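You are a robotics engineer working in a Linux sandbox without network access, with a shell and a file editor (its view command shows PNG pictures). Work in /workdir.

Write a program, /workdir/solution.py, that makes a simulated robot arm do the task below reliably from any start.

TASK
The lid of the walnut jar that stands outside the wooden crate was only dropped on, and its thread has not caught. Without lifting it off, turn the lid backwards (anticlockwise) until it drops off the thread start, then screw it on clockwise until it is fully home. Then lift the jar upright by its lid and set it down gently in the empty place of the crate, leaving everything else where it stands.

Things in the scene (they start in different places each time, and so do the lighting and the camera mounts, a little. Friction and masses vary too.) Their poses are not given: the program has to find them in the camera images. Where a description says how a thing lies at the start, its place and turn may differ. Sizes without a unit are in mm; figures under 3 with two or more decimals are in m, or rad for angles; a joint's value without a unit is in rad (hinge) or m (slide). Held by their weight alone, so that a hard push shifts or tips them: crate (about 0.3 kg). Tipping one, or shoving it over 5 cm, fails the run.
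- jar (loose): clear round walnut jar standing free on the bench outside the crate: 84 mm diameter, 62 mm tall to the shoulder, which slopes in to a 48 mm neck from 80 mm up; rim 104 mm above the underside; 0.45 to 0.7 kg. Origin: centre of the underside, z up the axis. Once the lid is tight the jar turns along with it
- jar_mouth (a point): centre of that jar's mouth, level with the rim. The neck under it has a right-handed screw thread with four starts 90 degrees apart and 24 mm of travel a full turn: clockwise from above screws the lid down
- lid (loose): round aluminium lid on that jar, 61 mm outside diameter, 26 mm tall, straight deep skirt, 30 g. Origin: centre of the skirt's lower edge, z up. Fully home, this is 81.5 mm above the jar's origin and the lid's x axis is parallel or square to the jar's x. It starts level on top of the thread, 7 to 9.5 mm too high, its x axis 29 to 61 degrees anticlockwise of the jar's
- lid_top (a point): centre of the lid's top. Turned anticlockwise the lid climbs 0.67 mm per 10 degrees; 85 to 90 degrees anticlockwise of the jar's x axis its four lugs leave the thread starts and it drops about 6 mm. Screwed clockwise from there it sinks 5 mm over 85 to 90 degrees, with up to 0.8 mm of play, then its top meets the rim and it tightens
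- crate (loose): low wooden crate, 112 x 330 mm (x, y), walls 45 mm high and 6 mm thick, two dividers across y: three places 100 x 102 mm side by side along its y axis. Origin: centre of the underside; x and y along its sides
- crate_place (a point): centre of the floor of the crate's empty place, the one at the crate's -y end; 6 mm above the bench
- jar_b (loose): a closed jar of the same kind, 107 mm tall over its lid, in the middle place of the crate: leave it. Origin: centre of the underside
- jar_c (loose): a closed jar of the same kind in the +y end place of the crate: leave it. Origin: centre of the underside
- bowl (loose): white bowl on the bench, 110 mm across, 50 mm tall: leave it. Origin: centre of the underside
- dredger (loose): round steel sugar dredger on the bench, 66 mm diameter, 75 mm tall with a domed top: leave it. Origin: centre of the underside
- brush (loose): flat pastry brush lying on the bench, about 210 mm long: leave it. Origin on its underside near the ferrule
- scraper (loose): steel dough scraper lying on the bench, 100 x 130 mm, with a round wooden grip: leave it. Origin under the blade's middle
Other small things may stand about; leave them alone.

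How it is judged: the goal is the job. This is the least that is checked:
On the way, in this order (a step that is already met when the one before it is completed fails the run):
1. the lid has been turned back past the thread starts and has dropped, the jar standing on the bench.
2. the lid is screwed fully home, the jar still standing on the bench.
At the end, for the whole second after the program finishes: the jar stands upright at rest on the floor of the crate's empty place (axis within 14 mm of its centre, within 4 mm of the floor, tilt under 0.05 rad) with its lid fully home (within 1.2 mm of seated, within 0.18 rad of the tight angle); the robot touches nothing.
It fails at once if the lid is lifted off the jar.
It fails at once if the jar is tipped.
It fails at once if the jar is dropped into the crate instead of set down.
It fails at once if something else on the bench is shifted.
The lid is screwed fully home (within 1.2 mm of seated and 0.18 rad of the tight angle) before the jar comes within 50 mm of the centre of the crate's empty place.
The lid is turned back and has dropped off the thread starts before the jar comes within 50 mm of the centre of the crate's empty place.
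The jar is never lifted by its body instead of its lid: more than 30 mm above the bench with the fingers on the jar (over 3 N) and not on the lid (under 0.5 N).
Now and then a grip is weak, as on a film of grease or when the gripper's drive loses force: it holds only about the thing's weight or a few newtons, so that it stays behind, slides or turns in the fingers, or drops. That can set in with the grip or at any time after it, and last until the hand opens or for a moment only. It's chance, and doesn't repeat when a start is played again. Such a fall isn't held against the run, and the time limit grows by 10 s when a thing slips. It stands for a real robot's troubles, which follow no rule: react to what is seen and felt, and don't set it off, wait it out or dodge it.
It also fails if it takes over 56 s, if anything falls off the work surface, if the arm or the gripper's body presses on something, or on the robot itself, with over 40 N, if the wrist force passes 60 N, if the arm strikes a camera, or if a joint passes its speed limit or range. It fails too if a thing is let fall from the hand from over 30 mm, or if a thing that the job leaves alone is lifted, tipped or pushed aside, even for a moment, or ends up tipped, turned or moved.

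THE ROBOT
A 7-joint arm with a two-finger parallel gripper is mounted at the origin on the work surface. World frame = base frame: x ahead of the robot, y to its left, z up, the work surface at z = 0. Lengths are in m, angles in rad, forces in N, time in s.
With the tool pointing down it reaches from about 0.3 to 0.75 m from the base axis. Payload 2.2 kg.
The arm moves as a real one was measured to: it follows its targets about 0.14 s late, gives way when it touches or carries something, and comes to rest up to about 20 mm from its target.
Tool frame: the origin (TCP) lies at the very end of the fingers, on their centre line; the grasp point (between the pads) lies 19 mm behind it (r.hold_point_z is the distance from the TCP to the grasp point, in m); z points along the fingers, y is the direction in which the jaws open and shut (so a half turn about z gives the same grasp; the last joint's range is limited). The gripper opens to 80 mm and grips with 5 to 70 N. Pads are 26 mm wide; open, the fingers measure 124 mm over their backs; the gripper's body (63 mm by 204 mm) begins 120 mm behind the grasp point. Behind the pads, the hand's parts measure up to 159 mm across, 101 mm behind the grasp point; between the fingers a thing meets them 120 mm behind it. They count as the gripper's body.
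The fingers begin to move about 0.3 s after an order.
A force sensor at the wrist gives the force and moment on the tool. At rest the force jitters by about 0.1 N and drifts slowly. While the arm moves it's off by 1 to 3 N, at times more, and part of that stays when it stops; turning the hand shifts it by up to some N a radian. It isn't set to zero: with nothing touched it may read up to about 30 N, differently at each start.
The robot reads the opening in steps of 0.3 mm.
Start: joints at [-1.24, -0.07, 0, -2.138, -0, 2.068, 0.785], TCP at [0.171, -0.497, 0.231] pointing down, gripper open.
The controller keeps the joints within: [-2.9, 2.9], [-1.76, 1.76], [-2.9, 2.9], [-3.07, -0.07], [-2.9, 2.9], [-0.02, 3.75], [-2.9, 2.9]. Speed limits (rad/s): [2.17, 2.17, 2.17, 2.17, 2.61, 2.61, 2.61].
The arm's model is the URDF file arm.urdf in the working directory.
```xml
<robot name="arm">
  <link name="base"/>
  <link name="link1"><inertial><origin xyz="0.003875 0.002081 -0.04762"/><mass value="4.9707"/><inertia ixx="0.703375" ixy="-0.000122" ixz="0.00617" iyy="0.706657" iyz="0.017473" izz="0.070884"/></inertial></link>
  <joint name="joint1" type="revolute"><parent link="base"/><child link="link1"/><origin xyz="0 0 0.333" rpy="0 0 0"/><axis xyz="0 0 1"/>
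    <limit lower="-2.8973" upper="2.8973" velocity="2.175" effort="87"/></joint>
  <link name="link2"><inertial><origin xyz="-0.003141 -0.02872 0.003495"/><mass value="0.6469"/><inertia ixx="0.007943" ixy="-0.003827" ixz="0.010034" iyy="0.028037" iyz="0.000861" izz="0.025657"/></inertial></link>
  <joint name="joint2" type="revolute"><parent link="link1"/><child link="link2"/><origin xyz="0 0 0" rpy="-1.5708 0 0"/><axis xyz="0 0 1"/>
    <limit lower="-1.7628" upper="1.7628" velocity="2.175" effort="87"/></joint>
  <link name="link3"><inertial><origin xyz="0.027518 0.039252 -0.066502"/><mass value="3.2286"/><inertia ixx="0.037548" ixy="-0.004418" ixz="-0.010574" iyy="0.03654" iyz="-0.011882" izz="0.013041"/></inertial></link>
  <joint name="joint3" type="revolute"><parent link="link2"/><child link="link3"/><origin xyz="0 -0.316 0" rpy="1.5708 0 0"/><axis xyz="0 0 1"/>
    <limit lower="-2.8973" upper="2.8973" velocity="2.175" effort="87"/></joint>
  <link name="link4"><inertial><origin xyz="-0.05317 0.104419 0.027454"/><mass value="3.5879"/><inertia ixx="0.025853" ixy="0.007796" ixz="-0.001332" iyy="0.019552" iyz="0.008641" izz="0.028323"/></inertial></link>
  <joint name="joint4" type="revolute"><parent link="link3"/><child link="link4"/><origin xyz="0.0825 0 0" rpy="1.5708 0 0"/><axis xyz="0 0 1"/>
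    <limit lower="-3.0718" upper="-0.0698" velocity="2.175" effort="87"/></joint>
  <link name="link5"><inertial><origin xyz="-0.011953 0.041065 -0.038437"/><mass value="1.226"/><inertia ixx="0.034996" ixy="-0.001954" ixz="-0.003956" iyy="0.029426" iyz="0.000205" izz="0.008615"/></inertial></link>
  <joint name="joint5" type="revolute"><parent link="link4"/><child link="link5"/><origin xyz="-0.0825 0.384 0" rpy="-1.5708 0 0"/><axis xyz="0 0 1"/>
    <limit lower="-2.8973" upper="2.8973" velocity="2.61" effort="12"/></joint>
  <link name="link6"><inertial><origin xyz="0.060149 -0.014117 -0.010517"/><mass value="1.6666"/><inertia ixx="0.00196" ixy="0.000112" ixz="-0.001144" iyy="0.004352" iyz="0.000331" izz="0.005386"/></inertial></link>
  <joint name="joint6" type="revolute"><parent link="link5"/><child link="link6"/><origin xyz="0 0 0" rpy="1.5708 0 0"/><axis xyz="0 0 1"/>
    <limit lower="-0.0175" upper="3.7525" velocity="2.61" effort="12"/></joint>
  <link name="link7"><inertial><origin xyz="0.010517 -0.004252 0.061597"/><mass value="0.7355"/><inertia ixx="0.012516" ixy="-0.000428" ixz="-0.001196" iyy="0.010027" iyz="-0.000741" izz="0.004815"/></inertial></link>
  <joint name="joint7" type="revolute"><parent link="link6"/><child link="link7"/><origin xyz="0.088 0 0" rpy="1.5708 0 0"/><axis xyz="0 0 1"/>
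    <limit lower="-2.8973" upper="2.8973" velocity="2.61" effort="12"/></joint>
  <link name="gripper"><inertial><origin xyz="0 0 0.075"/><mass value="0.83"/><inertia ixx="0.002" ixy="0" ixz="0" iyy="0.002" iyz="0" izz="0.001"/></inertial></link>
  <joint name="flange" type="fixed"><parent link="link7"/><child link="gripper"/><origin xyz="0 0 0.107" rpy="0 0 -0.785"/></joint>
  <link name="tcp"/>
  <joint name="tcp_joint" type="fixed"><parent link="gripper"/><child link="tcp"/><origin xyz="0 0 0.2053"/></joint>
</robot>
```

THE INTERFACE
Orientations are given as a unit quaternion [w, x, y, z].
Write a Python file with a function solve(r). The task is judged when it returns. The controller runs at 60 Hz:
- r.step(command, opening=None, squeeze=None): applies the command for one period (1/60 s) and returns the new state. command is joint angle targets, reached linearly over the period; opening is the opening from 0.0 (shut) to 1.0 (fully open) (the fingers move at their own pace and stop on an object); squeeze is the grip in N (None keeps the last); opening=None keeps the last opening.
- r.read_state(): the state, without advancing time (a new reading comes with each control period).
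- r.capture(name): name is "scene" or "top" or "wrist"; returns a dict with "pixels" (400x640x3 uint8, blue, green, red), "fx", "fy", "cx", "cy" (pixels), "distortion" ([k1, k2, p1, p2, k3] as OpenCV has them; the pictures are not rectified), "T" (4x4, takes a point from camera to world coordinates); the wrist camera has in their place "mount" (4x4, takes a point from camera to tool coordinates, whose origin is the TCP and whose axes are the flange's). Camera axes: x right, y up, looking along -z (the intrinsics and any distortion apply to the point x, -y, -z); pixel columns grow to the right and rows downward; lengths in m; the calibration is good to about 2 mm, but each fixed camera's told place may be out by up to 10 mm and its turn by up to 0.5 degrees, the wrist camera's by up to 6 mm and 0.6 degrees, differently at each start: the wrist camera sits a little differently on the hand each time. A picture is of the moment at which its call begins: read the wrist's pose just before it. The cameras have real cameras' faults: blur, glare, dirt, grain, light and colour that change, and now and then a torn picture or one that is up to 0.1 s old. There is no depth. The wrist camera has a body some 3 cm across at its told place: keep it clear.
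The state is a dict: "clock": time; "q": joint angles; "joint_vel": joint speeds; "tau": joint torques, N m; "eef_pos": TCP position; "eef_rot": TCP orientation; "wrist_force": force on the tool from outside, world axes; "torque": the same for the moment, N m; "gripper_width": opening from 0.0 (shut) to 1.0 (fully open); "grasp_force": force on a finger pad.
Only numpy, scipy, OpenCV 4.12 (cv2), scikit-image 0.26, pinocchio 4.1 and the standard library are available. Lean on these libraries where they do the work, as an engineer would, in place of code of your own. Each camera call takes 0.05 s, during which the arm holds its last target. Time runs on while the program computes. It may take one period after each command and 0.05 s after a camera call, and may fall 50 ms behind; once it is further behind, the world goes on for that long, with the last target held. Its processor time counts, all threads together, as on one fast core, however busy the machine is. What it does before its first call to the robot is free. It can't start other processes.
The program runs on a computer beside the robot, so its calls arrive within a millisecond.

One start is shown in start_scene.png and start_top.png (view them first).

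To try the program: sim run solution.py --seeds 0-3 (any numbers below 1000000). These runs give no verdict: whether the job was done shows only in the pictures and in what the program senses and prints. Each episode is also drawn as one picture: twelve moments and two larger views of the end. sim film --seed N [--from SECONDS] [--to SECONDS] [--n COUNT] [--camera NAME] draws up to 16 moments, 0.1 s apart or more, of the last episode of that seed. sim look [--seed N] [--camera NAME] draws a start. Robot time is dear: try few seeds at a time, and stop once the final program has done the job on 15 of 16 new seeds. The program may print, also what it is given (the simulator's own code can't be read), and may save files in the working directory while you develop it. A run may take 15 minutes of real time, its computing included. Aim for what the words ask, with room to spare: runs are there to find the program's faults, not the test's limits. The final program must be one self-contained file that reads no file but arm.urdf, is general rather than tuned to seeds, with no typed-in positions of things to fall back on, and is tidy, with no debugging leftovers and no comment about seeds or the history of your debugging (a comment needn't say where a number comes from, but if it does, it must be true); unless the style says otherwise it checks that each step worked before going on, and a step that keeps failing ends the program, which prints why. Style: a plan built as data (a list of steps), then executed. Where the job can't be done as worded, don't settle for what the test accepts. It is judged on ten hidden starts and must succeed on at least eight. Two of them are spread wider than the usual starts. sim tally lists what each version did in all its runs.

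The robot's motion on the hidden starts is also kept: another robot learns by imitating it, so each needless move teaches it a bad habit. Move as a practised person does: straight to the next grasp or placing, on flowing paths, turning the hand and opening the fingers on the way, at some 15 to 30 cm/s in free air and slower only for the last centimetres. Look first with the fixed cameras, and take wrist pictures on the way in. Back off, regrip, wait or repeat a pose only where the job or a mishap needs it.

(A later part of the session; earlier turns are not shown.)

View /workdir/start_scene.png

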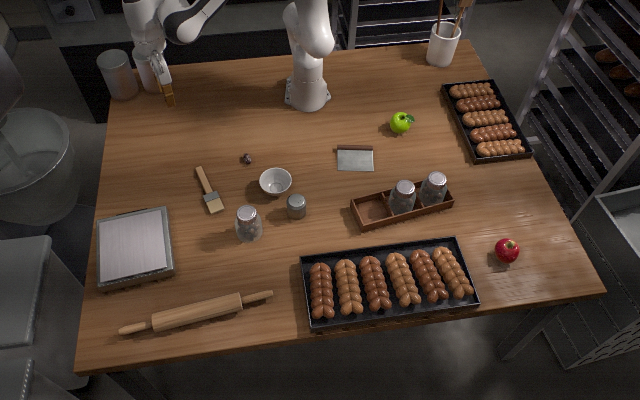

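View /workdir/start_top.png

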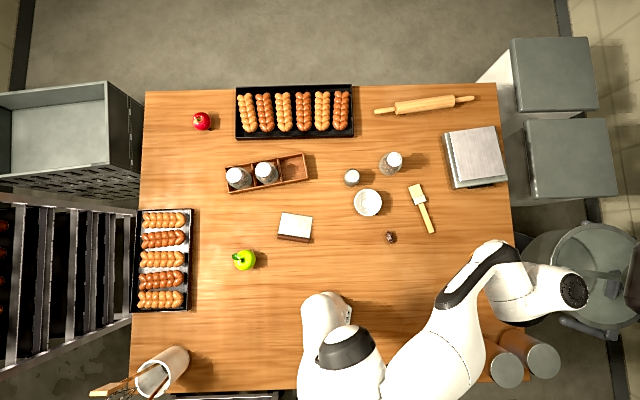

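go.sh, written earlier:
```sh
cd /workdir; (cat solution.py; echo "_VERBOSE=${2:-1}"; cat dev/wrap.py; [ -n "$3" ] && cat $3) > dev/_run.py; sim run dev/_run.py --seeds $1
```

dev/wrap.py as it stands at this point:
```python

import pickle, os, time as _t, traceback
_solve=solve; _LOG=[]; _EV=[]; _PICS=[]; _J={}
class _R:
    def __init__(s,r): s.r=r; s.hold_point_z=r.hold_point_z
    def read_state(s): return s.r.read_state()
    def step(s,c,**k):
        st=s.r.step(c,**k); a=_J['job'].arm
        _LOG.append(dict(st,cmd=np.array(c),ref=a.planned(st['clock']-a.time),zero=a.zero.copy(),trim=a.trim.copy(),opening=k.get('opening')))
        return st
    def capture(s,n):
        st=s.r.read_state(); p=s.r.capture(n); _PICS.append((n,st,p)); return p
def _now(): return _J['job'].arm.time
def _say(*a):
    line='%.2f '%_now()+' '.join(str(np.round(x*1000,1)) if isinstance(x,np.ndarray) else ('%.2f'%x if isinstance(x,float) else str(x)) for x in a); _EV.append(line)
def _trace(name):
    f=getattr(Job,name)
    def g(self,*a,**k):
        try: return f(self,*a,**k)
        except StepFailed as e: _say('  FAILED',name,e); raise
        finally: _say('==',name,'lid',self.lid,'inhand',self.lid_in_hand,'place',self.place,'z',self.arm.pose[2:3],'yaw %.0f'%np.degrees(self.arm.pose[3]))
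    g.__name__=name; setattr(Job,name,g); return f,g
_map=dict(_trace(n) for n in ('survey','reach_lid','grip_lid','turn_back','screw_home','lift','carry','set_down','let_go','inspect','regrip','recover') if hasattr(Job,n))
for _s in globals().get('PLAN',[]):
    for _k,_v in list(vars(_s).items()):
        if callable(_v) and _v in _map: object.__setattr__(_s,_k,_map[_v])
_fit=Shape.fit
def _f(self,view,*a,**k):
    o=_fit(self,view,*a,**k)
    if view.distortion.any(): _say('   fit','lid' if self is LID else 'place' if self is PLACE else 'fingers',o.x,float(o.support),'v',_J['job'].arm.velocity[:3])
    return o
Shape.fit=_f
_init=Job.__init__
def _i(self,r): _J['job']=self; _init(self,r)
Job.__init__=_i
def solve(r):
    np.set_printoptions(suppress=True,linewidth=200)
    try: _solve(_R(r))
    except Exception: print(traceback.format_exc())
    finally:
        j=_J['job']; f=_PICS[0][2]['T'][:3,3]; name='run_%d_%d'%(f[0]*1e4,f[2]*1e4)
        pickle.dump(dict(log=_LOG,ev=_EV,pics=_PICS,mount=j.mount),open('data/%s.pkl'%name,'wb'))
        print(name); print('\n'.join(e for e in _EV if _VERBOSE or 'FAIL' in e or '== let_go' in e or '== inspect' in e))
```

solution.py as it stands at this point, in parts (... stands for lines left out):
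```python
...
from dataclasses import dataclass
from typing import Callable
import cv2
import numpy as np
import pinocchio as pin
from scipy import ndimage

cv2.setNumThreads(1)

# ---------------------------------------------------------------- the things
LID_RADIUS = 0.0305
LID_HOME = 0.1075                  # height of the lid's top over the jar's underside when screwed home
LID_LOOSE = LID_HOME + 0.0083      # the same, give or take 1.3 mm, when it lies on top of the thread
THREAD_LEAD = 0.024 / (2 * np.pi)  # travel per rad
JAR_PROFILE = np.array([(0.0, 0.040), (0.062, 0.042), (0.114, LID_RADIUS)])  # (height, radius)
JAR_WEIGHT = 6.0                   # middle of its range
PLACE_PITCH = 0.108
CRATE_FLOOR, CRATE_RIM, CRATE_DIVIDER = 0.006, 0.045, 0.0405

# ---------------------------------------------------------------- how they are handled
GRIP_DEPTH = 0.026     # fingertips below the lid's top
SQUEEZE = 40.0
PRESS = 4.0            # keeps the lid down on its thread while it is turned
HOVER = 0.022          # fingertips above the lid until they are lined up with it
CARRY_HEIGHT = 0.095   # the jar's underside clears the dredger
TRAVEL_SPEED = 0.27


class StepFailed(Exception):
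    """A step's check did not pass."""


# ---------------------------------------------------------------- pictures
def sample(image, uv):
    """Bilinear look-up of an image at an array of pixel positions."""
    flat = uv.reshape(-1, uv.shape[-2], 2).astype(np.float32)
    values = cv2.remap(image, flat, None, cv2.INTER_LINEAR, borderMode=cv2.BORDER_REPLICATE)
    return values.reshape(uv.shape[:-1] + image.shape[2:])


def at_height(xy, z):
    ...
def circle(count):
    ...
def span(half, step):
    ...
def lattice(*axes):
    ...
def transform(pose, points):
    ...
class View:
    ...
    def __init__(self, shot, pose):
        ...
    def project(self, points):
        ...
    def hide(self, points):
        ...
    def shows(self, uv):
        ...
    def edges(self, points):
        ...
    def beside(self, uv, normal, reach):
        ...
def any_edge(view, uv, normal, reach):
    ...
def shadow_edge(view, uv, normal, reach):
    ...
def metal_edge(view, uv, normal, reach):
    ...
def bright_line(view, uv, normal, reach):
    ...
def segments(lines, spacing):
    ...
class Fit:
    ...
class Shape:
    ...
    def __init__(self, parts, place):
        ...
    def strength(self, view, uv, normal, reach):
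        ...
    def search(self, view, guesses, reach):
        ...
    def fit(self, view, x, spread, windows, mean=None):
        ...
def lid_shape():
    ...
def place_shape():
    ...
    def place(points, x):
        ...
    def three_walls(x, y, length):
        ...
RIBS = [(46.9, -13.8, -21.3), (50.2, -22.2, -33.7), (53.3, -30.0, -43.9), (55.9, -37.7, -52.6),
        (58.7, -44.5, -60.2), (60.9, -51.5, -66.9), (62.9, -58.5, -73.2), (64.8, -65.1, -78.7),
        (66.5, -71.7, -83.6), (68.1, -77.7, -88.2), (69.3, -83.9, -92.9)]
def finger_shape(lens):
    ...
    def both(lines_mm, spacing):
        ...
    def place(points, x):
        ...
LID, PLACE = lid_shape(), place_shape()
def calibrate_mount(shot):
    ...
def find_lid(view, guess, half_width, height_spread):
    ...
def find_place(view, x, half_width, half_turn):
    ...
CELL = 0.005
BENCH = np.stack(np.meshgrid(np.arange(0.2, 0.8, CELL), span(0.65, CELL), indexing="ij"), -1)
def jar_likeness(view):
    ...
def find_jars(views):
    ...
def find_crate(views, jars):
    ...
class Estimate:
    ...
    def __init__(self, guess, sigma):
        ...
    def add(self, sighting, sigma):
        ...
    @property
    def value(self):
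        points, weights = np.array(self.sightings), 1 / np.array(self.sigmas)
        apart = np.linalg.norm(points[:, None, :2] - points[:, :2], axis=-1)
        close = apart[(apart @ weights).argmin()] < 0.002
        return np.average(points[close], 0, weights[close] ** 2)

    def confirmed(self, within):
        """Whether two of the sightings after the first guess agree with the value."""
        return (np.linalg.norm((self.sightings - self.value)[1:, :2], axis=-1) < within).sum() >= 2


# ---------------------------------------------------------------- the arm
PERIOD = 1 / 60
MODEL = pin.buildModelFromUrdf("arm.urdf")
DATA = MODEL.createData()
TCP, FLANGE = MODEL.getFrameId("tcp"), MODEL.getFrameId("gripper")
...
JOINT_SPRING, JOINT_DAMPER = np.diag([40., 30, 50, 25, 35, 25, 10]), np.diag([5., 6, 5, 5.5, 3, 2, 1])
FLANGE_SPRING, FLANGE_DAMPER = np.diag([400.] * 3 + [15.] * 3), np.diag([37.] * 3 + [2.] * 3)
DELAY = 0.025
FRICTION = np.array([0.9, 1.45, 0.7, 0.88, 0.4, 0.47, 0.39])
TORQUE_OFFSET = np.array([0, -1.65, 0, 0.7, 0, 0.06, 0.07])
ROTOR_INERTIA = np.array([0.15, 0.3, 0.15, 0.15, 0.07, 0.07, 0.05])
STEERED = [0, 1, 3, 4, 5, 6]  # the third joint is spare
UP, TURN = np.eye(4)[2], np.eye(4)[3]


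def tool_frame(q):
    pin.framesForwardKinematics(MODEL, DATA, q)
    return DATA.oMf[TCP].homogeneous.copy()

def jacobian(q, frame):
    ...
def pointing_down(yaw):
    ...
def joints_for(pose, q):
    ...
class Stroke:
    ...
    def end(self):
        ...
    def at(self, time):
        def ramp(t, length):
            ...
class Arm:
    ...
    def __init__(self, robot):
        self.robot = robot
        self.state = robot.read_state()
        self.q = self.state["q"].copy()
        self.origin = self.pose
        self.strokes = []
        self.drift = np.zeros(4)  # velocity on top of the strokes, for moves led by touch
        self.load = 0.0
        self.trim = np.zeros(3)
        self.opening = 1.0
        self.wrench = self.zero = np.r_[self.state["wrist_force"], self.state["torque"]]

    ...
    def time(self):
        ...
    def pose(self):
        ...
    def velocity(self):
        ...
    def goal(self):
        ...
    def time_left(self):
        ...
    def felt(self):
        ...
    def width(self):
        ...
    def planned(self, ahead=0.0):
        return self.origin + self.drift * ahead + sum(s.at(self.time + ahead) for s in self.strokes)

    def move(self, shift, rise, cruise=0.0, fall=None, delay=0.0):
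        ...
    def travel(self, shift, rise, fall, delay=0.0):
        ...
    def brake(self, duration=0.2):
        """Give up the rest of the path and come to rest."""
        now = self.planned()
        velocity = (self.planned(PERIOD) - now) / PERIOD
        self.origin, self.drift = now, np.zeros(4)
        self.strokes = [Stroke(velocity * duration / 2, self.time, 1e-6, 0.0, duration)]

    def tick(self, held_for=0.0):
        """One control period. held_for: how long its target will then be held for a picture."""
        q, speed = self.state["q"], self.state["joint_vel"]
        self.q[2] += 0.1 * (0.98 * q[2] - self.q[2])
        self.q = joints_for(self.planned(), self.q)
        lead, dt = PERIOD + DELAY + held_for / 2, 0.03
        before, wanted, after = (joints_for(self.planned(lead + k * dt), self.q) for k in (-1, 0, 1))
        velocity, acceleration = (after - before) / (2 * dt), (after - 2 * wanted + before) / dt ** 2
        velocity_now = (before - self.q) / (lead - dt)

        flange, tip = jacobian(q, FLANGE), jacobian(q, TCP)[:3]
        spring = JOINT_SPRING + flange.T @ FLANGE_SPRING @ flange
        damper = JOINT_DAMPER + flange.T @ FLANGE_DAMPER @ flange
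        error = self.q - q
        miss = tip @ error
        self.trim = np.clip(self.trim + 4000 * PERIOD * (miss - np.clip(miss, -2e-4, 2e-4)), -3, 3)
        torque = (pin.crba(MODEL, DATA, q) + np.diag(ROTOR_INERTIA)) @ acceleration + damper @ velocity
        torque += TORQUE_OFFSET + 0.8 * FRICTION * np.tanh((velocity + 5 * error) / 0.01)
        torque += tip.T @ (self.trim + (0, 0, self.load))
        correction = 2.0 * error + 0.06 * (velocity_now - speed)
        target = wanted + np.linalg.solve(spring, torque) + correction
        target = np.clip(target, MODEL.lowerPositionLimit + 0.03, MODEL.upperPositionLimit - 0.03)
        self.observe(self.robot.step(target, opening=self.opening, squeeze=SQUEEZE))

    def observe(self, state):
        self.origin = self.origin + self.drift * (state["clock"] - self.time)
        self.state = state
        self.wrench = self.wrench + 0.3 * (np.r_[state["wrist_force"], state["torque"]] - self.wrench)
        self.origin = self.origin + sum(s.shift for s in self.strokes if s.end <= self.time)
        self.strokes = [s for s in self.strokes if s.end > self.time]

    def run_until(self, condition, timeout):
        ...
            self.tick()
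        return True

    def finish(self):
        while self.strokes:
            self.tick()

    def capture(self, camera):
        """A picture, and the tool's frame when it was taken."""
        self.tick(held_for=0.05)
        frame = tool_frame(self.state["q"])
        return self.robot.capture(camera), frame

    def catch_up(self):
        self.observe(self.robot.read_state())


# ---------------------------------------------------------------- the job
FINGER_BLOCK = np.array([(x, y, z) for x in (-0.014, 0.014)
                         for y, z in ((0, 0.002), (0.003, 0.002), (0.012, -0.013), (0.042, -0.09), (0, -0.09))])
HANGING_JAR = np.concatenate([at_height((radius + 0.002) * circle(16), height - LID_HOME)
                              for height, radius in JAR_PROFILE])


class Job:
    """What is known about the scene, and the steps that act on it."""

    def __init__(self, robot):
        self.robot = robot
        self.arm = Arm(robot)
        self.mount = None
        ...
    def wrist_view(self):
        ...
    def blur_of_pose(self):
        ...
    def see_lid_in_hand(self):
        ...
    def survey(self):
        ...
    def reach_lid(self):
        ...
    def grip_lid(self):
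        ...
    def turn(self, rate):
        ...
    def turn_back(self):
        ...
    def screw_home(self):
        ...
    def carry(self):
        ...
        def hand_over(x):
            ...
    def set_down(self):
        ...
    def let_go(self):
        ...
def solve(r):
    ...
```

```bash
cd /workdir; python3 - <<'E'
s=open('solution.py').read()
s=s[:s.index('class Job:')]
s=s.replace('''SQUEEZE = 40.0
PRESS = 4.0            # keeps the lid down on its thread while it is turned
''','''SQUEEZE, HARD_SQUEEZE = 40.0, 70.0
BACK_PRESS = 2.5       # keeps the lid on its thread, yet too light for the thread to drag the jar round
SCREW_PRESS = 4.0
SLIDE = 0.003          # the lid moving this far between the fingers is a slip
''')
s=s.replace('''THREAD_LEAD =''','''THREAD_START = 0.011               # how far above home the lid is when it drops
THREAD_LEAD =''')
s=s.replace('''    """A step's check did not pass."""
''','''    """A step's check did not pass."""


class GripLost(StepFailed):
    """The fingers no longer control the lid: it has to be taken anew."""
''')
s=s.replace('''    def confirmed(self, within):
        """Whether two of the sightings after the first guess agree with the value."""
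        return (np.linalg.norm((self.sightings - self.value)[1:, :2], axis=-1) < within).sum() >= 2
''','''    def confirmed(self, sigma=np.inf):
        """Whether two sightings agree with the value, one of them at least as good as sigma."""
        agree = np.linalg.norm((self.sightings - self.value)[1:, :2], axis=-1) < 0.004
        return agree.sum() >= 2 and np.array(self.sigmas[1:])[agree].min() <= sigma
''')
s=s.replace('''        self.drift = np.zeros(4)  # velocity on top of the strokes, for moves led by touch
        self.load = 0.0
        self.trim = np.zeros(3)
        self.opening = 1.0
''','''        self.give = 0.0          # upward speed on top of the strokes, for moves led by touch
        self.load = 0.0          # weight to bear (negative: force to press down with)
        self.trim = np.zeros(2)  # integrated level force against what the model leaves out
        self.opening, self.squeeze = 1.0, SQUEEZE
''')
s=s.replace("self.drift * ahead","self.give * ahead * UP").replace('self.drift * (state["clock"] - self.time)','self.give * (state["clock"] - self.time) * UP')
s=s.replace('''        now = self.planned()
        velocity = (self.planned(PERIOD) - now) / PERIOD
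        self.origin, self.drift = now, np.zeros(4)
        self.strokes = [Stroke(velocity * duration / 2, self.time, 1e-6, 0.0, duration)]
''','''        now = self.planned()
        velocity = (self.planned(PERIOD) - now) / PERIOD
        self.origin, self.give = now, 0.0
        self.strokes = [Stroke(velocity * (DELAY + duration / 2), self.time, 1e-6, DELAY, duration)]
''')
s=s.replace("miss = tip @ error","miss = tip[:2] @ error").replace("tip.T @ (self.trim + (0, 0, self.load))","tip.T @ np.r_[self.trim, self.load]").replace("squeeze=SQUEEZE))","squeeze=self.squeeze))").replace("0.06 * (velocity_now","0.07 * (velocity_now")
s=s.replace('''    def capture(self, camera):
        """A picture, and the tool's frame when it was taken."""''','''    def capture(self):
        """A wrist picture, and the tool's frame when it was taken."""''').replace("self.robot.capture(camera), frame",'self.robot.capture("wrist"), frame')
s=s.replace('''    def catch_up(self):
''','''    def catch_up(self):
        """Take in the time that has passed over a picture."""
''')
s=s.replace("UP, TURN = np.eye(4)[2], np.eye(4)[3]","UP, LEVEL = np.array([0., 0, 1, 0]), np.array([1., 1, 0, 1])")
s+='''HELIX = np.array([0, 0, THREAD_LEAD, 1])  # the hand's move per rad of anticlockwise turn


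class Job:
    """What is known about the scene, and the steps that act on it."""

    def __init__(self, robot):
        self.robot = robot
        self.arm = Arm(robot)
        self.mount = None
        self.surveyed_lid = None  # where the fixed cameras have the lid, until the wrist camera knows better
        self.lid = None           # centre of the lid's top when the jar last stood
        self.lid_in_hand = None   # the same point in tool coordinates
        self.place = None         # centre of the empty place, and the crate's yaw
        self.to_sink = None       # once the lid has dropped: how far it still is from home
        self.underside = None     # how far the jar's underside is below the fingertips
        self.back_press = BACK_PRESS
        self.weak_periods = 0
        self.placed = False

    # ---- looking
    def wrist_view(self):
        shot, frame = self.arm.capture()
        view = View(shot, frame @ self.mount)
        for side in (1, -1):
            view.hide(transform(frame, (FINGER_BLOCK + (0, self.arm.width / 2, 0)) * (1, side, 1)))
        return view, frame

    def sighting_sigma(self):
        """How far off a sighting may be, given that a picture on the move is blurred and can be late."""
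        return 0.0005 + 0.03 * np.linalg.norm(self.arm.velocity[:2]) + 0.003 * abs(self.arm.velocity[2])

    def lid_between_fingers(self, view, frame):
        """The lid's top in tool coordinates, or None if it is not between the fingers."""
        lying = self.lid_in_hand + lattice([0], span(0.002, 0.002), span(0.022, 0.001))
        x, _ = LID.search(view, transform(frame, lying), 2.5)
        fit = LID.fit(view, x, (0.01, 0.01, 0.01), (6, 4, 3, 2, 2))
        seen = transform(np.linalg.inv(frame), fit.x)
        return seen if fit.support > 0.5 and seen[2] < 0 and np.abs(seen[:2]).max() < 0.012 else None

    def see_lid_in_hand(self):
        for _ in range(3):
            seen = self.lid_between_fingers(*self.wrist_view())
            self.arm.catch_up()
            if seen is not None:
                return seen
        raise GripLost("the lid is no longer between the fingers")

    def slide(self, seen):
        """How far the lid has slid towards the fingertips, from its direction alone (its range is less sure)."""
        lens = self.mount[:3, 3]
        ray = seen - lens
        return lens[2] + ray[2] * (self.lid_in_hand[0] - lens[0]) / ray[0] - self.lid_in_hand[2]

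    def check_lid_unmoved(self):
        seen = self.see_lid_in_hand()
        if abs(self.slide(seen)) > SLIDE:
            raise GripLost("the lid slid between the fingers")
        return seen

    def grip_is_weak(self):
        weak = self.arm.state["grasp_force"] < 0.4 * SQUEEZE
        self.weak_periods = self.weak_periods + 1 if weak else 0
        return self.weak_periods > 5

    def survey(self):
        self.arm.finish()
        views = [View(shot, shot["T"]) for shot in map(self.robot.capture, ("top", "scene"))]
        self.mount = calibrate_mount(self.robot.capture("wrist"))
        jars = find_jars(views)
        crated, self.place = find_crate(views, jars)
        score, spots = next(jar for i, jar in enumerate(jars) if i not in crated)
        if score < 1.4:
            raise StepFailed("no jar is to be seen outside the crate")
        self.surveyed_lid = spots.mean(0)
        self.lid = np.r_[self.surveyed_lid, LID_LOOSE]
        self.arm.catch_up()

    # ---- taking hold
    def grip_yaw(self):
        """The nearest turn of the hand that leaves the last joint room for the turning still to do."""
        bearing = np.arctan2(self.lid[1], self.lid[0])
        least = 0.6 if self.to_sink is None else max(self.to_sink, 0) / THREAD_LEAD - 0.7
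        return np.clip(self.arm.goal[3], bearing + least, bearing + 1.8)

    def reach_lid(self):
        """One sweep to above the lid and down round it, steered by wrist pictures on the way."""
        arm = self.arm
        shift = np.r_[self.lid + (0, 0, HOVER), self.grip_yaw()] - arm.goal
        if self.surveyed_lid is None and np.linalg.norm(shift[:2]) < 0.006:
            arm.travel(shift - (HOVER + GRIP_DEPTH) * UP, 0.3, 0.4)
            arm.run_until(lambda: arm.time_left < 0.4, 5)
            return
        if shift[2] > 0:
            arm.move(shift * UP, 0.3)
            arm.travel(shift * LEVEL, 0.4, 0.6, delay=0.45)
        else:
            arm.travel(shift * LEVEL, 0.6, 1.1)
            arm.move(shift * UP, 0.7, delay=max(arm.time_left - 1.2, 0))
        arm.run_until(lambda: np.linalg.norm(arm.pose[:2] - self.lid[:2]) < 0.11, 6)

        lid = Estimate(self.lid, 0.015)
        deadline, next_look, lowering = arm.time + 4, 0.0, False
        while not (lowering and arm.time_left < 0.45 and lid.confirmed(0.0015)):
            if arm.time > deadline:
                raise StepFailed("the wrist camera does not find the lid")
            if arm.time >= next_look:
                self.steer_to_lid(lid)
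                next_look = arm.time + 0.2
            lined_up = np.linalg.norm(arm.planned(0.3)[:2] - lid.value[:2]) < 0.004
            if not lowering and lined_up and lid.confirmed():
                arm.move(-(HOVER + GRIP_DEPTH) * UP, 0.4, fall=0.6)
                lowering = True
            arm.tick()
        self.lid[:2] = lid.value[:2]
        if self.surveyed_lid is not None:  # the fixed cameras are out by about as much at the crate
            self.place[:2] += self.lid[:2] - self.surveyed_lid
            self.surveyed_lid = None

    def steer_to_lid(self, lid):
        arm = self.arm
        view, _ = self.wrist_view()
        sigma = self.sighting_sigma()
        fit = find_lid(view, np.r_[lid.value[:2], self.lid[2]], 0.01 if lid.confirmed() else 0.03, 0.004)
        arm.catch_up()
        if fit.support > 0.35 and abs(fit.x[2] - self.lid[2]) < 0.008:
            lid.add(fit.x, sigma / fit.support)
            miss = lid.value[:2] - arm.goal[:2]
            if np.linalg.norm(miss) > sigma:
                arm.move(np.r_[miss, 0, 0], 0.22)

    def grip_lid(self):
        arm = self.arm
        arm.opening, arm.squeeze = 0.0, SQUEEZE
        arm.run_until(lambda: arm.width < 0.07, 1.5)
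        arm.zero = arm.wrench
        firm = arm.run_until(lambda: arm.state["grasp_force"] > 0.7 * SQUEEZE, 0.5)
        if not firm or abs(arm.width - 2 * LID_RADIUS) > 0.007:
            raise GripLost("the fingers have no firm hold of the lid")
        arm.finish()
        self.lid_in_hand = transform(np.linalg.inv(tool_frame(arm.state["q"])), self.lid)
        self.lid_in_hand = self.see_lid_in_hand()
        if abs(self.lid_in_hand[0]) > 0.004:
            raise GripLost("the lid is held off its centre")

    # ---- turning the lid
    def ride_thread(self, press, start):
        """One period of a turn in which the hand follows the lid up or down, but never pulls it up."""
        arm = self.arm
        arm.load += np.clip(-press - arm.load, -8 * PERIOD, 8 * PERIOD)
        ceiling = start[2] + THREAD_LEAD * max(arm.pose[3] - start[3], 0) + 0.001
        arm.give = np.clip(0.004 * (arm.felt[2] + arm.load), -0.015, 0.015 * (arm.planned()[2] < ceiling))
        arm.tick()
        if self.grip_is_weak():
            raise GripLost("the grip went weak")

    def turn_back(self):
        """Turn anticlockwise until the lid, and the hand with it, drops off the thread starts."""
        arm = self.arm
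        start = arm.pose
        peak = start[2]
        arm.move(np.radians(105) * HELIX, 0.3, 1.7)
        while arm.pose[2] > peak - 0.0015:
            if not arm.strokes or arm.pose[3] - start[3] > np.radians(35) and peak < start[2] + 0.0006:
                self.back_press *= 0.75
                raise GripLost("the lid does not climb its thread and drop")
            self.ride_thread(self.back_press, start)
            peak = max(peak, arm.pose[2])

        arm.brake()
        deadline = arm.time + 1.5
        while arm.strokes or arm.felt[2] < 0.6 * self.back_press or peak - arm.pose[2] < 0.0035:
            if peak - arm.pose[2] > 0.008 or arm.time > deadline:
                raise GripLost("the lid did not land on the next thread")
            self.ride_thread(self.back_press, start)
        arm.give = 0.0
        self.check_lid_unmoved()
        self.to_sink = THREAD_START - (peak - arm.pose[2])

    def screw_home(self):
        """Turn clockwise until the lid has stopped sinking and drags the jar round with it."""
        arm = self.arm
        start = mark = arm.pose
        moments = [0.0]  # while the lid still sinks
        turn = min(np.radians(150), 2.8 - arm.state["q"][6])
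        arm.move(-turn * HELIX, 0.3, turn / 1.2 - 0.3)
        while mark[3] - arm.pose[3] < np.radians(18) or arm.felt[5] < np.median(moments[-5:]) + 0.05:
            if mark[3] - arm.pose[3] > np.radians(45) or not arm.strokes:
                raise GripLost("the lid neither sinks nor tightens")
            if self.to_sink < -0.003:
                self.to_sink = THREAD_START / 2
                raise GripLost("the fingers slide down the lid")
            self.ride_thread(SCREW_PRESS, start)
            if arm.pose[2] < mark[2] - 0.0003:
                self.to_sink -= mark[2] - arm.pose[2]
                mark = arm.pose
                moments.append(arm.felt[5])
        arm.brake()
        while arm.strokes:
            self.ride_thread(SCREW_PRESS, start)
        arm.give = 0.0
        seen = self.check_lid_unmoved()
        self.lid = transform(tool_frame(arm.state["q"]), seen)
        if self.to_sink > 0.0018:
            raise GripLost("the lid is tight before it is home")
        self.to_sink = 0.0

    # ---- moving the jar
    def lift(self):
        """Start upwards, and go on only if the jar comes along."""
        arm = self.arm
        self.underside = arm.pose[2]
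        arm.origin = arm.origin + (arm.pose - arm.planned()) * UP
        arm.move(CARRY_HEIGHT * UP, 0.6, fall=0.5)
        while arm.pose[2] < self.underside + 0.01:
            arm.load = min(arm.load + 50 * PERIOD, JAR_WEIGHT)
            arm.tick()
            if self.grip_is_weak() or not arm.strokes:
                raise GripLost("the grip went weak")
        if arm.felt[2] > -0.4 * JAR_WEIGHT:
            raise GripLost("the jar stays behind")
        self.check_lid_unmoved()

    def hand_over(self, place):
        """The level shift that brings the held jar over the place, the camera looking along the crate."""
        offset = pointing_down(place[2]) @ self.lid_in_hand
        return (np.r_[place[:2] - offset[:2], 0, place[2]] - self.arm.goal) * LEVEL

    def follow_slide(self, seen):
        """If the hanging jar has slid, squeeze harder and allow for its new height. Returns the slide."""
        slide = self.slide(seen)
        if abs(slide) < SLIDE:
            return 0.0
        slide = seen[2] - self.lid_in_hand[2]
        self.arm.squeeze = HARD_SQUEEZE
        self.underside += slide
        self.lid_in_hand = seen
        return slide

    def carry(self):
        """Swing the jar over the empty place, steered by wrist pictures of the crate on the way."""
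        arm = self.arm
        short = self.underside + CARRY_HEIGHT - arm.goal[2]
        if short > 0.01:
            arm.move(short * UP, 0.4)
        arm.travel(self.hand_over(self.place), 0.7, 1.0, delay=max(arm.time_left - 0.5, 0))
        place = Estimate(self.place, 0.008)
        arrival, next_look = arm.time + arm.time_left, 0.0
        while arm.time < arrival - 0.45 or not place.confirmed():
            if arm.time > arrival + 1.5:
                raise StepFailed("the wrist camera does not find the empty place")
            if arm.width < 0.05:
                raise GripLost("the jar fell")
            if self.grip_is_weak():
                arm.squeeze = HARD_SQUEEZE
            near = np.linalg.norm(arm.pose[:2] - self.place[:2]) < 0.17
            if arm.time >= next_look and (near or arm.felt[2] > -0.4 * JAR_WEIGHT):
                self.look_while_carrying(place if near else None)
                next_look = arm.time + 0.17
            arm.tick()
        self.place = place.value

    def look_while_carrying(self, place):
        arm = self.arm
        view, frame = self.wrist_view()
        sigma = self.sighting_sigma() + 0.001
        seen = self.lid_between_fingers(view, frame)
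        if place is not None:
            view.hide(transform(frame, self.lid_in_hand) + HANGING_JAR)
            x, _ = find_place(view, place.value, 0.015, 0.06)
            fit = PLACE.fit(view, x, (0.005, 0.005, 0.05), (3, 2, 2))
        arm.catch_up()
        slide = self.follow_slide(self.see_lid_in_hand() if seen is None else seen)
        if slide:
            arm.move(slide * UP, 0.2)
        if place is not None and fit.support > 0.35:
            place.add(fit.x, sigma / fit.support)
            miss = self.hand_over(np.r_[place.value[:2], arm.goal[3]])
            if np.linalg.norm(miss) > 0.001:
                arm.move(miss, 0.25)

    def lower_until_borne(self, height):
        """Lower the hand to about this height, slowly at the end, until the jar's weight is off it."""
        arm = self.arm
        arm.move((min(height + 0.003 - arm.goal[2], 0)) * UP, 0.5, fall=0.75)
        arm.move(-0.009 * UP, 0.3, 0.3, 0.2, delay=0.95)
        borne = arm.run_until(lambda: arm.felt[2] > -0.3 * JAR_WEIGHT or arm.width < 0.05, 2.5)
        arm.brake(0.05)
        arm.load = 0.0
        return borne

    def set_down(self):
        arm = self.arm
        if not self.lower_until_borne(self.underside + CRATE_FLOOR):
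            arm.load = JAR_WEIGHT
            raise StepFailed("the jar does not come to stand")
        if abs(arm.pose[2] - self.underside - CRATE_FLOOR) > 0.0025:
            self.follow_slide(self.see_lid_in_hand())
            if arm.pose[2] - self.underside - CRATE_FLOOR > 0.005:
                arm.load = JAR_WEIGHT
                raise StepFailed("the jar meets something above the crate's floor")

    def open_fingers(self):
        arm = self.arm
        arm.opening = 1.0
        if not arm.run_until(lambda: arm.width > 0.066, 2.5):
            raise StepFailed("the fingers do not open")

    def let_go(self):
        arm = self.arm
        self.open_fingers()
        arm.travel((CRATE_FLOOR + LID_HOME + 0.045 - arm.goal[2]) * UP, 0.4, 0.4)
        arm.finish()

    def stands_in_place(self):
        return (np.linalg.norm(self.lid[:2] - self.place[:2]) < 0.012
                and abs(self.lid[2] - CRATE_FLOOR - LID_HOME) < 0.005)

    def find_standing_lid(self, guess, half_width):
        for _ in range(3):
            fit = find_lid(self.wrist_view()[0], guess, half_width, 0.01)
            self.arm.catch_up()
            if fit.support > 0.55 and abs(fit.x[2] - guess[2]) < 0.012:
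                self.lid = fit.x
                return
        raise StepFailed("the jar is not to be seen standing upright")

    def inspect(self):
        self.find_standing_lid(np.r_[self.place[:2], CRATE_FLOOR + LID_HOME], 0.015)
        if not self.stands_in_place():
            raise StepFailed("the jar does not stand on the floor of its place")

    def recover(self):
        """After a slip: stop, stand the jar down if it still hangs, open the fingers and find the lid again."""
        arm = self.arm
        lifted, lost_at = self.underside is not None, arm.pose
        arm.brake(0.15 + 0.8 * np.linalg.norm(arm.velocity[:2]))
        arm.finish()
        if lifted and arm.width > 0.05 and arm.felt[2] < -0.3 * JAR_WEIGHT:
            if np.linalg.norm(arm.pose[:2] - self.lid[:2]) > 0.01:
                raise StepFailed("the jar hangs in the fingers, but its lid is not to be seen")
            self.lower_until_borne(self.underside)
        arm.load, self.underside = 0.0, None
        self.open_fingers()
        arm.run_until(lambda: arm.width > 0.078, 0.5)
        height = LID_LOOSE if self.to_sink is None else LID_HOME + 0.003
        self.find_standing_lid(np.r_[lost_at[:2], height], 0.06 if lifted else 0.015)
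        self.placed = self.stands_in_place()


# ---------------------------------------------------------------- the plan
@dataclass
class Step:
    name: str
    action: Callable
    needless: Callable = lambda job: False  # true once the step's result already stands
    retry_from: str = ""                    # where to take the plan up if it fails, if not at itself


PLAN = [
    Step("survey the bench", Job.survey),
    Step("reach for the lid", Job.reach_lid),
    Step("grip the lid", Job.grip_lid),
    Step("turn the lid back", Job.turn_back, needless=lambda job: job.to_sink is not None),
    Step("screw the lid home", Job.screw_home),
    Step("lift the jar", Job.lift),
    Step("carry the jar", Job.carry),
    Step("set the jar down", Job.set_down, retry_from="carry the jar"),
    Step("let go", Job.let_go),
    Step("check the jar", Job.inspect),
]
ATTEMPTS = 4


def solve(r):
    job = Job(r)
    names = [step.name for step in PLAN]
    failures = dict.fromkeys(names, 0)
    index = 0
    while index < len(PLAN):
        step = PLAN[index]
        try:
            if not step.needless(job):
                step.action(job)
            index += 1
        except StepFailed as failure:
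            print(f"{job.arm.time:.1f} s, {step.name}: {failure}")
            failures[step.name] += 1
            if failures[step.name] == ATTEMPTS:
                print(f"Giving up: '{step.name}' failed {ATTEMPTS} times.")
                return
            resume = step.retry_from or step.name
            if isinstance(failure, GripLost):
                try:
                    job.recover()
                except StepFailed as reason:
                    print(f"Giving up: {reason}.")
                    return
                resume = "let go" if job.placed else "reach for the lid"
            index = names.index(resume)
    print(f"Done after {job.arm.time:.1f} s: the jar stands in the crate, its lid screwed home.")
'''
open('solution.py','w').write(s)
w=open('dev/wrap.py').read()
w=w.replace("'yaw %.0f'%np.degrees(self.arm.pose[3]))","'yaw %.0f'%np.degrees(self.arm.pose[3]),'tosink',np.array([self.to_sink or 0]))")
w=w.replace("_init=Job","""_sl=Job.slide
def _s2(self,seen):
    o=_sl(self,seen); _say('   slide',np.array([o]),seen-self.lid_in_hand); return o
Job.slide=_s2
_init=Job""")
w=w.replace("or '== let_go' in e ","")
open('dev/wrap.py','w').write(w)
E
bash dev/go.sh 2-5
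```

```text
seed 2: ran (16.87 s, 0.5 s of it while the program computed)
  peaks (forces smoothed over 0.04 s; joint_speed as a share of its limit): {'wrist_N': 7.58, 'joint_speed': 0.46}
  printed:
    4.8 s, turn the lid back: the grip went weak
    Done after 15.6 s: the jar stands in the crate, its lid screwed home.
    run_2770_12219
    0.00    fit fingers [-5.5  0.7 -0.  -4.8  2.9  4.3] 0.81 v [ 1.5  1.  -1.2]
    0.65 == survey lid [ 592.  -253.8  115.8] inhand None place [ 570.5  165.7 -260.8] z [230.5] yaw -71 tosink [0]
    2.40    fit lid [ 593.2 -255.2  116.1] 0.55 v [220.5 126.8 -33.3]
    2.68    fit lid [ 592.4 -257.   117.7] 0.67 v [ 149.8   87.8 -113.4]
    2.95    fit lid [ 594.8 -256.2  112.9] 0.84 v [  65.    35.5 -156.7]
    3.22    fit lid [ 591.5 -257.8  115. ] 0.61 v [  13.3   -6.3 -164.8]
    3.50    fit lid [ 590.6 -258.4  112. ] 0.92 v [-15.8 -10.1 -53.5]
    3.57 == reach_lid lid [ 590.9 -258.2  115.8] inhand None place [ 569.3  161.3 -260.8] z [92.9] yaw 11 tosink [0]
    4.15    fit lid [ 591.1 -257.6  114.1] 0.83 v [ 0.2 -0.1 -0. ]
    4.20 == grip_lid lid [ 590.9 -258.2  115.8] inhand [ -0.5  -0.1 -23.5] place [ 569.3  161.3 -260.8] z [90.6] yaw 11 tosink [0]
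    4.83   FAILED turn_back the grip went weak
    4.83 == turn_back lid [ 590.9 -258.2  115.8] inhand [ -0.5  -0.1 -23.5] place [ 569.3  161.3 -260.8] z [91.6] yaw 35 tosink [0]
    5.62    fit lid [ 590.9 -258.   115. ] 0.89 v [-0.7  0.1 -1.3]
    5.67 == recover lid [ 590.9 -258.   115. ] inhand [ -0.5  -0.1 -23.5] place [ 569.3  161.3 -260.8] z [91.5] yaw 40 tosink [0]
    6.02 == reach_lid lid [ 590.9 -258.   115. ] inhand [ -0.5  -0.1 -23.5] place [ 569.3  161.3 -260.8] z [91.2] yaw 40 tosink [0]
    6.62    fit lid [ 590.7 -257.7  115. ] 0.93 v [-1.9 -0.6 -1.2]
    6.67 == grip_lid lid [ 590.9 -258.   115. ] inhand [ -0.4  -0.3 -25. ] place [ 569.3  161.3 -260.8] z [90.] yaw 40 tosink [0]
    7.93    fit lid [ 590.6 -258.   112.4] 0.80 v [-0.6 -1.8  1.2]
    7.98    slide [0.4] [ 0.3  0.1 -0.1]
    7.98 == turn_back lid [ 590.9 -258.   115. ] inhand [ -0.4  -0.3 -25. ] place [ 569.3  161.3 -260.8] z [87.3] yaw 90 tosink [6.8]
    10.05    fit lid [ 590.9 -258.1  106.9] 0.82 v [-0.6  0.  -0.9]
    10.10    slide [-0.2] [ 0.5  0.1 -1. ]
    10.10 == screw_home lid [ 590.9 -258.1  106.9] inhand [ -0.4  -0.3 -25. ] place [ 569.3  161.3 -260.8] z [80.8] yaw -30 tosink [0]
    10.47    fit lid [ 591.4 -258.   118.3] 0.84 v [  5.3  -0.3 113.7]
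    10.52    slide [0.] [ 0.3  0.  -0.6]
    10.52 == lift lid [ 590.9 -258.1  106.9] inhand [ -0.4  -0.3 -25. ] place [ 569.3  161.3 -260.8] z [99.] yaw -30 tosink [0]
    12.07    fit lid [578.   -1.6 200.9] 0.87 v [-12.6 268.8   1.7]
    12.07    fit place [ 569.   167.1 -237.6] 0.60 v [-12.6 268.8   1.7]
    12.12    slide [0.1] [ 0.3  0.2 -0.5]
    12.32    fit lid [573.8  64.9 200.7] 0.64 v [-17.6 259.1   3.9]
    12.32    fit place [ 570.1  157.6 -241. ] 0.63 v [-17.6 259.1   3.9]
    12.37    slide [0.1] [ 0.1 -0.  -0. ]
    12.57    fit lid [571.2 120.4 200.8] 0.73 v [ -6.5 176.5  -2.8]
    12.57    fit place [ 570.3  159.1 -240. ] 0.71 v [ -6.5 176.5  -2.8]
    12.62    slide [0.3] [ 0.1 -0.1  0.1]
    12.73 == carry lid [ 590.9 -258.1  106.9] inhand [ -0.4  -0.3 -25. ] place [ 569.3  161.3 -260.8] z [175.8] yaw -16 tosink [0]
    14.22 == set_down lid [ 590.9 -258.1  106.9] inhand [ -0.4  -0.3 -25. ] place [ 569.3  161.3 -260.8] z [87.2] yaw -15 tosink [0]
    15.50 == let_go lid [ 590.9 -258.1  106.9] inhand [ -0.4  -0.3 -25. ] place [ 569.3  161.3 -260.8] z [158.1] yaw -15 tosink [0]
    15.52    fit lid [570.5 160.3 114.2] 0.89 v [-0.1 -2.2  0.7]
    15.57 == inspect lid [570.5 160.3 114.2] inhand [ -0.4  -0.3 -25. ] place [ 569.3  161.3 -260.8] z [158.1] yaw -15 tosink [0]
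seed 3: ran (14.72 s, 0.68 s of it while the program computed)
  peaks (forces smoothed over 0.04 s; joint_speed as a share of its limit): {'wrist_N': 7.95, 'joint_speed': 0.46}
  printed:
    Done after 13.4 s: the jar stands in the crate, its lid screwed home.
    run_3055_12540
    0.00    fit fingers [-0.6  0.6 -3.5  1.6  2.9  0.8] 0.79 v [-0.4  0.8 -1.4]
    0.78 == survey lid [ 576.2 -296.6  115.8] inhand None place [518.4 151.7  65.9] z [230.5] yaw -71 tosink [0]
    2.42    fit lid [ 575.5 -288.8  118.6] 0.44 v [227.6 113.3 -35.5]
    2.68    fit lid [ 574.5 -290.4  119.6] 0.80 v [ 161.5   78.6 -106.7]
    2.95    fit lid [ 574.5 -290.4  117. ] 0.81 v [  64.1   58.5 -150.2]
    3.22    fit lid [ 574.7 -290.7  111.1] 0.73 v [   5.     2.3 -162.8]
    3.50    fit lid [ 573.5 -291.5  114.3] 0.83 v [  1.4  -0.8 -54.8]
    3.58 == reach_lid lid [ 573.8 -291.3  115.8] inhand None place [516.  157.   65.9] z [92.9] yaw 7 tosink [0]
    4.17    fit lid [ 573.6 -290.5  114.8] 0.81 v [-0.3 -0.7 -0.3]
    4.22 == grip_lid lid [ 573.8 -291.3  115.8] inhand [ -0.4  -0.5 -24.4] place [516.  157.   65.9] z [90.4] yaw 7 tosink [0]
    5.55    fit lid [ 573.2 -291.6  112.1] 0.74 v [-0.2  0.6 -1. ]
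    5.60    slide [0.1] [-0.1  0.4  0.2]
    5.60 == turn_back lid [ 573.8 -291.3  115.8] inhand [ -0.4  -0.5 -24.4] place [516.  157.   65.9] z [87.9] yaw 61 tosink [6.8]
    7.72    fit lid [ 574.2 -291.4  106.8] 0.96 v [-0.2 -1.3  1.2]
    7.77    slide [-0.4] [ 0.3  0.3 -0.9]
    7.77 == screw_home lid [ 574.2 -291.4  106.8] inhand [ -0.4  -0.5 -24.4] place [516.  157.   65.9] z [81.5] yaw -63 tosink [0]
    8.15    fit lid [ 574.4 -291.3  119.7] 0.98 v [  7.1  -2.1 123.2]
    8.20    slide [-0.3] [-0.   0.3 -0.2]
    8.20 == lift lid [ 574.2 -291.4  106.8] inhand [ -0.4  -0.5 -24.4] place [516.  157.   65.9] z [101.7] yaw -63 tosink [0]
    9.85    fit lid [534.8  -4.3 193.5] 0.71 v [-34.1 268.8  -1. ]
    9.85    fit place [515.3 156.   44.3] 0.53 v [-34.1 268.8  -1. ]
    9.90    slide [2.4] [-2.3  0.1  6.9]
    10.10    fit lid [525.9  61.  193.3] 0.71 v [-32.9 257.7   0.2]
    10.10    fit place [514.8 155.8  51.1] 0.47 v [-32.9 257.7   0.2]
    10.15    slide [2.3] [-2.4  0.3  7.1]
    10.35    fit lid [518.2 115.7 194.3] 0.71 v [-19.3 174.7   5.8]
    10.35    fit place [516.6 157.6  78.8] 0.47 v [-19.3 174.7   5.8]
    10.40    slide [2.5] [-2.1  0.2  6.7]
    10.52 == carry lid [ 574.2 -291.4  106.8] inhand [ -0.4  -0.5 -24.4] place [515.9 156.9  64.3] z [176.7] yaw 1 tosink [0]
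    12.02 == set_down lid [ 574.2 -291.4  106.8] inhand [ -0.4  -0.5 -24.4] place [515.9 156.9  64.3] z [87.6] yaw 4 tosink [0]
    13.30 == let_go lid [ 574.2 -291.4  106.8] inhand [ -0.4  -0.5 -24.4] place [515.9 156.9  64.3] z [158.2] yaw 4 tosink [0]
    13.32    fit lid [516.9 156.5 114.1] 0.77 v [-0.   1.6  2.7]
    13.37 == inspect lid [516.9 156.5 114.1] inhand [ -0.4  -0.5 -24.4] place [515.9 156.9  64.3] z [158.2] yaw 4 tosink [0]
seed 4: ran (17.13 s, 0.28 s of it while the program computed)
  peaks (forces smoothed over 0.04 s; joint_speed as a share of its limit): {'wrist_N': 7.83, 'joint_speed': 0.46}
  printed:
    4.5 s, turn the lid back: the grip went weak
    Done after 15.8 s: the jar stands in the crate, its lid screwed home.
    run_2932_12383
    0.00    fit fingers [ 0.2 -0.1  3.7  0.9  2.7 -6.6] 0.90 v [-0.6 -0.7  0.8]
    0.43 == survey lid [ 637.8 -184.9  115.8] inhand None place [ 490.2  299.8 -250.5] z [230.5] yaw -71 tosink [0]
    2.47    fit lid [ 647.3 -186.7  117.4] 0.45 v [211.  142.1 -34.1]
    2.75    fit lid [ 650.2 -184.2  121.4] 0.69 v [ 147.5   98.4 -111.3]
    3.02    fit lid [ 650.5 -184.3  118. ] 0.75 v [ 112.4   41.7 -144. ]
    3.28    fit lid [ 649.9 -184.9  116. ] 0.80 v [   9.5    3.3 -161.8]
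    3.55    fit lid [ 649.6 -185.2  114.6] 0.91 v [ -0.3   3.3 -64.6]
    3.63 == reach_lid lid [ 649.7 -185.1  115.8] inhand None place [ 502.1  299.6 -250.5] z [94.1] yaw 18 tosink [0]
    4.22    fit lid [ 649.2 -184.5  114.1] 0.83 v [ 0.4 -0.4 -0.1]
    4.27 == grip_lid lid [ 649.7 -185.1  115.8] inhand [ -0.7  -0.5 -23.7] place [ 502.1  299.6 -250.5] z [90.4] yaw 18 tosink [0]
    4.48   FAILED turn_back the grip went weak
    4.48 == turn_back lid [ 649.7 -185.1  115.8] inhand [ -0.7  -0.5 -23.7] place [ 502.1  299.6 -250.5] z [89.9] yaw 21 tosink [0]
    5.22    fit lid [ 649.  -184.8  113.7] 0.84 v [-1.3 -0.2 -0.4]
    5.27 == recover lid [ 649.  -184.8  113.7] inhand [ -0.7  -0.5 -23.7] place [ 502.1  299.6 -250.5] z [88.8] yaw 24 tosink [0]
    5.62 == reach_lid lid [ 649.  -184.8  113.7] inhand [ -0.7  -0.5 -23.7] place [ 502.1  299.6 -250.5] z [88.8] yaw 24 tosink [0]
    6.22    fit lid [ 648.7 -184.7  112.8] 0.80 v [-0.5 -1.1 -0.3]
    6.27 == grip_lid lid [ 649.  -184.8  113.7] inhand [ -0.5  -0.4 -24.8] place [ 502.1  299.6 -250.5] z [88.] yaw 24 tosink [0]
    7.87    fit lid [ 648.7 -185.2  113. ] 0.82 v [ 0.2  1.7 -1.6]
    7.92    slide [-0.4] [ 0.7  0.2 -1.8]
    7.92 == turn_back lid [ 649.  -184.8  113.7] inhand [ -0.5  -0.4 -24.8] place [ 502.1  299.6 -250.5] z [86.4] yaw 92 tosink [6.9]
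    10.02    fit lid [ 649.4 -185.   107.3] 0.98 v [-1.4 -1.6 -0.3]
    10.07    slide [-1.] [ 0.8  0.2 -2.7]
    10.07 == screw_home lid [ 649.4 -185.   107.3] inhand [ -0.5  -0.4 -24.8] place [ 502.1  299.6 -250.5] z [79.8] yaw -31 tosink [0]
    10.45    fit lid [ 649.2 -184.9  120.2] 0.98 v [  6.4  -2.3 121. ]
    10.50    slide [-0.9] [ 0.7  0.2 -2.3]
    10.50 == lift lid [ 649.4 -185.   107.3] inhand [ -0.5  -0.4 -24.8] place [ 502.1  299.6 -250.5] z [99.8] yaw -31 tosink [0]
    12.35    fit lid [549.8 142.8 200.4] 0.80 v [-78.7 258.3   0.3]
    12.35    fit place [ 502.3  298.1 -247.5] 0.60 v [-78.7 258.3   0.3]
    12.40    slide [-0.7] [ 0.3  0.1 -1.3]
    12.60    fit lid [529.9 206.  201. ] 0.86 v [-73.8 247.    5.7]
    12.60    fit place [ 501.2  298.  -250.6] 0.63 v [-73.8 247.    5.7]
    12.65    slide [-0.7] [ 0.4  0.2 -1.5]
    12.85    fit lid [514.2 259.4 200.9] 0.87 v [-50.4 169.3  -4.2]
    12.85    fit place [ 500.8  298.4 -240.5] 0.64 v [-50.4 169.3  -4.2]
    12.90    slide [-0.6] [ 0.4  0.2 -1.4]
    13.02 == carry lid [ 649.4 -185.   107.3] inhand [ -0.5  -0.4 -24.8] place [ 501.6  298.9 -247.5] z [174.7] yaw -15 tosink [0]
    14.48 == set_down lid [ 649.4 -185.   107.3] inhand [ -0.5  -0.4 -24.8] place [ 501.6  298.9 -247.5] z [86.1] yaw -14 tosink [0]
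    15.77 == let_go lid [ 649.4 -185.   107.3] inhand [ -0.5  -0.4 -24.8] place [ 501.6  298.9 -247.5] z [158.2] yaw -14 tosink [0]
    15.78    fit lid [503.6 298.7 115.2] 0.69 v [-1.2 -1.3  0.3]
    15.83 == inspect lid [503.6 298.7 115.2] inhand [ -0.5  -0.4 -24.8] place [ 501.6  298.9 -247.5] z [158.2] yaw -14 tosink [0]
seed 5: ran (18.45 s, 0.35 s of it while the program computed)
  peaks (forces smoothed over 0.04 s; joint_speed as a share of its limit): {'wrist_N': 7.16, 'joint_speed': 0.49}
  printed:
    7.3 s, screw the lid home: the lid neither sinks nor tightens
    9.3 s, screw the lid home: the grip went weak
    Done after 17.1 s: the jar stands in the crate, its lid screwed home.
    run_2816_12471
    0.00    fit fingers [ 3.   1.8  1.8 -2.1  3.9  6.9] 0.79 v [-0.2  0.5  0.8]
    0.44 == survey lid [ 427.1 -136.4  115.8] inhand None place [ 573.4  204.4 -115.9] z [230.5] yaw -71 tosink [0]
    2.02    fit lid [ 430.1 -126.9  115.4] 0.44 v [148.1 207.  -24. ]
    2.31    fit lid [ 430.6 -130.1  118.4] 0.48 v [ 106.1  143.5 -109.1]
    2.58    fit lid [ 429.8 -131.2  118.2] 0.58 v [  56.8   88.4 -153.7]
    2.84    fit lid [ 429.4 -132.   116.2] 0.70 v [   1.6    6.4 -164.9]
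    3.12    fit lid [ 429.2 -132.1  115.9] 0.70 v [ -3.1  -6.1 -54.4]
    3.19 == reach_lid lid [ 429.3 -132.   115.8] inhand None place [ 575.6  208.8 -115.9] z [93.9] yaw 17 tosink [0]
    3.77    fit lid [ 429.2 -132.2  115.1] 0.73 v [0.5 0.5 0.1]
    3.83 == grip_lid lid [ 429.3 -132.   115.8] inhand [ -0.4   0.2 -24.2] place [ 575.6  208.8 -115.9] z [90.9] yaw 17 tosink [0]
    5.06    fit lid [ 428.6 -132.3  112.2] 0.77 v [ 3.5 -1.6  6. ]
    5.11    slide [-0.5] [-0.2 -0.5  0. ]
    5.11 == turn_back lid [ 429.3 -132.   115.8] inhand [ -0.4   0.2 -24.2] place [ 575.6  208.8 -115.9] z [88.1] yaw 65 tosink [6.8]
    7.29   FAILED screw_home the lid neither sinks nor tightens
    7.29 == screw_home lid [ 429.3 -132.   115.8] inhand [ -0.4   0.2 -24.2] place [ 575.6  208.8 -115.9] z [81.7] yaw -72 tosink [0.4]
    8.06    fit lid [ 429.8 -131.6  106.4] 0.88 v [-1.9  1.9 -2.1]
    8.11 == recover lid [ 429.8 -131.6  106.4] inhand [ -0.4   0.2 -24.2] place [ 575.6  208.8 -115.9] z [81.6] yaw -79 tosink [0.4]
    8.47 == reach_lid lid [ 429.8 -131.6  106.4] inhand [ -0.4   0.2 -24.2] place [ 575.6  208.8 -115.9] z [81.4] yaw -65 tosink [0.4]
    9.06    fit lid [ 429.7 -131.6  106.5] 0.87 v [ 1.   6.2 -2.1]
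    9.11 == grip_lid lid [ 429.8 -131.6  106.4] inhand [ -0.1  -0.1 -25.2] place [ 575.6  208.8 -115.9] z [81.2] yaw -51 tosink [0.4]
    9.32   FAILED screw_home the grip went weak
    9.32 == screw_home lid [ 429.8 -131.6  106.4] inhand [ -0.1  -0.1 -25.2] place [ 575.6  208.8 -115.9] z [80.6] yaw -54 tosink [0.1]
    10.06    fit lid [ 429.5 -131.5  106.1] 0.86 v [-0.2 -0.9  0.1]
    10.11 == recover lid [ 429.5 -131.5  106.1] inhand [ -0.1  -0.1 -25.2] place [ 575.6  208.8 -115.9] z [78.8] yaw -59 tosink [0.1]
    10.44 == reach_lid lid [ 429.5 -131.5  106.1] inhand [ -0.1  -0.1 -25.2] place [ 575.6  208.8 -115.9] z [79.2] yaw -58 tosink [0.1]
    11.04    fit lid [ 429.7 -131.5  106.4] 0.84 v [ 0.1  0.2 -0.1]
    11.09 == grip_lid lid [ 429.5 -131.5  106.1] inhand [ -0.2  -0.  -26.5] place [ 575.6  208.8 -115.9] z [79.8] yaw -56 tosink [0.1]
    11.79    fit lid [ 429.6 -131.4  106.2] 0.82 v [0.2 0.9 0.2]
    11.84    slide [-0.1] [-0. -0. -0.]
    11.84 == screw_home lid [ 429.6 -131.4  106.2] inhand [ -0.2  -0.  -26.5] place [ 575.6  208.8 -115.9] z [79.6] yaw -83 tosink [0]
    12.21    fit lid [ 429.7 -131.3  118.6] 0.78 v [  8.   -1.8 116.6]
    12.26    slide [0.3] [-0.  -0.2  0.4]
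    12.26 == lift lid [ 429.6 -131.4  106.2] inhand [ -0.2  -0.  -26.5] place [ 575.6  208.8 -115.9] z [98.7] yaw -83 tosink [0]
    13.62    fit lid [510.9  58.8 198. ] 0.63 v [108.6 247.6  -0.8]
    13.62    fit place [ 567.6  206.6 -109.8] 0.42 v [108.6 247.6  -0.8]
    13.68    slide [3.4] [-0.2 -0.2  3.8]
    13.88    fit lid [536.5 120.  196.7] 0.77 v [101.2 241.2  18.3]
    13.88    fit place [ 572.8  206.1 -122.2] 0.48 v [101.2 241.2  18.3]
    13.93    slide [1.1] [-0.7  0.3  2.7]
    14.12    fit lid [558.3 171.  199.3] 0.75 v [ 70.5 163.8   0. ]
    14.12    fit place [ 573.9  211.8 -114.9] 0.46 v [ 70.5 163.8   0. ]
    14.18    slide [1.] [-0.8  0.3  2.6]
    14.29 == carry lid [ 429.6 -131.4  106.2] inhand [ -0.4  -0.3 -22.7] place [ 575.6  208.8 -115.9] z [179.] yaw -10 tosink [0]
    15.72 == set_down lid [ 429.6 -131.4  106.2] inhand [ -0.4  -0.3 -22.7] place [ 575.6  208.8 -115.9] z [89.4] yaw -7 tosink [0]
    17.02 == let_go lid [ 429.6 -131.4  106.2] inhand [ -0.4  -0.3 -22.7] place [ 575.6  208.8 -115.9] z [158.1] yaw -7 tosink [0]
    17.04    fit lid [575.4 208.8 114.9] 0.86 v [0.9 3.7 2.9]
    17.09 == inspect lid [575.4 208.8 114.9] inhand [ -0.4  -0.3 -22.7] place [ 575.6  208.8 -115.9] z [158.1] yaw -7 tosink [0]
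seed 2 drawn, picture: /workdir/pics/film_24_2.png
seed 3 drawn, picture: /workdir/pics/film_24_3.png
seed 4 drawn, picture: /workdir/pics/film_24_4.png
seed 5 drawn, picture: /workdir/pics/film_24_5.png
4 run
```

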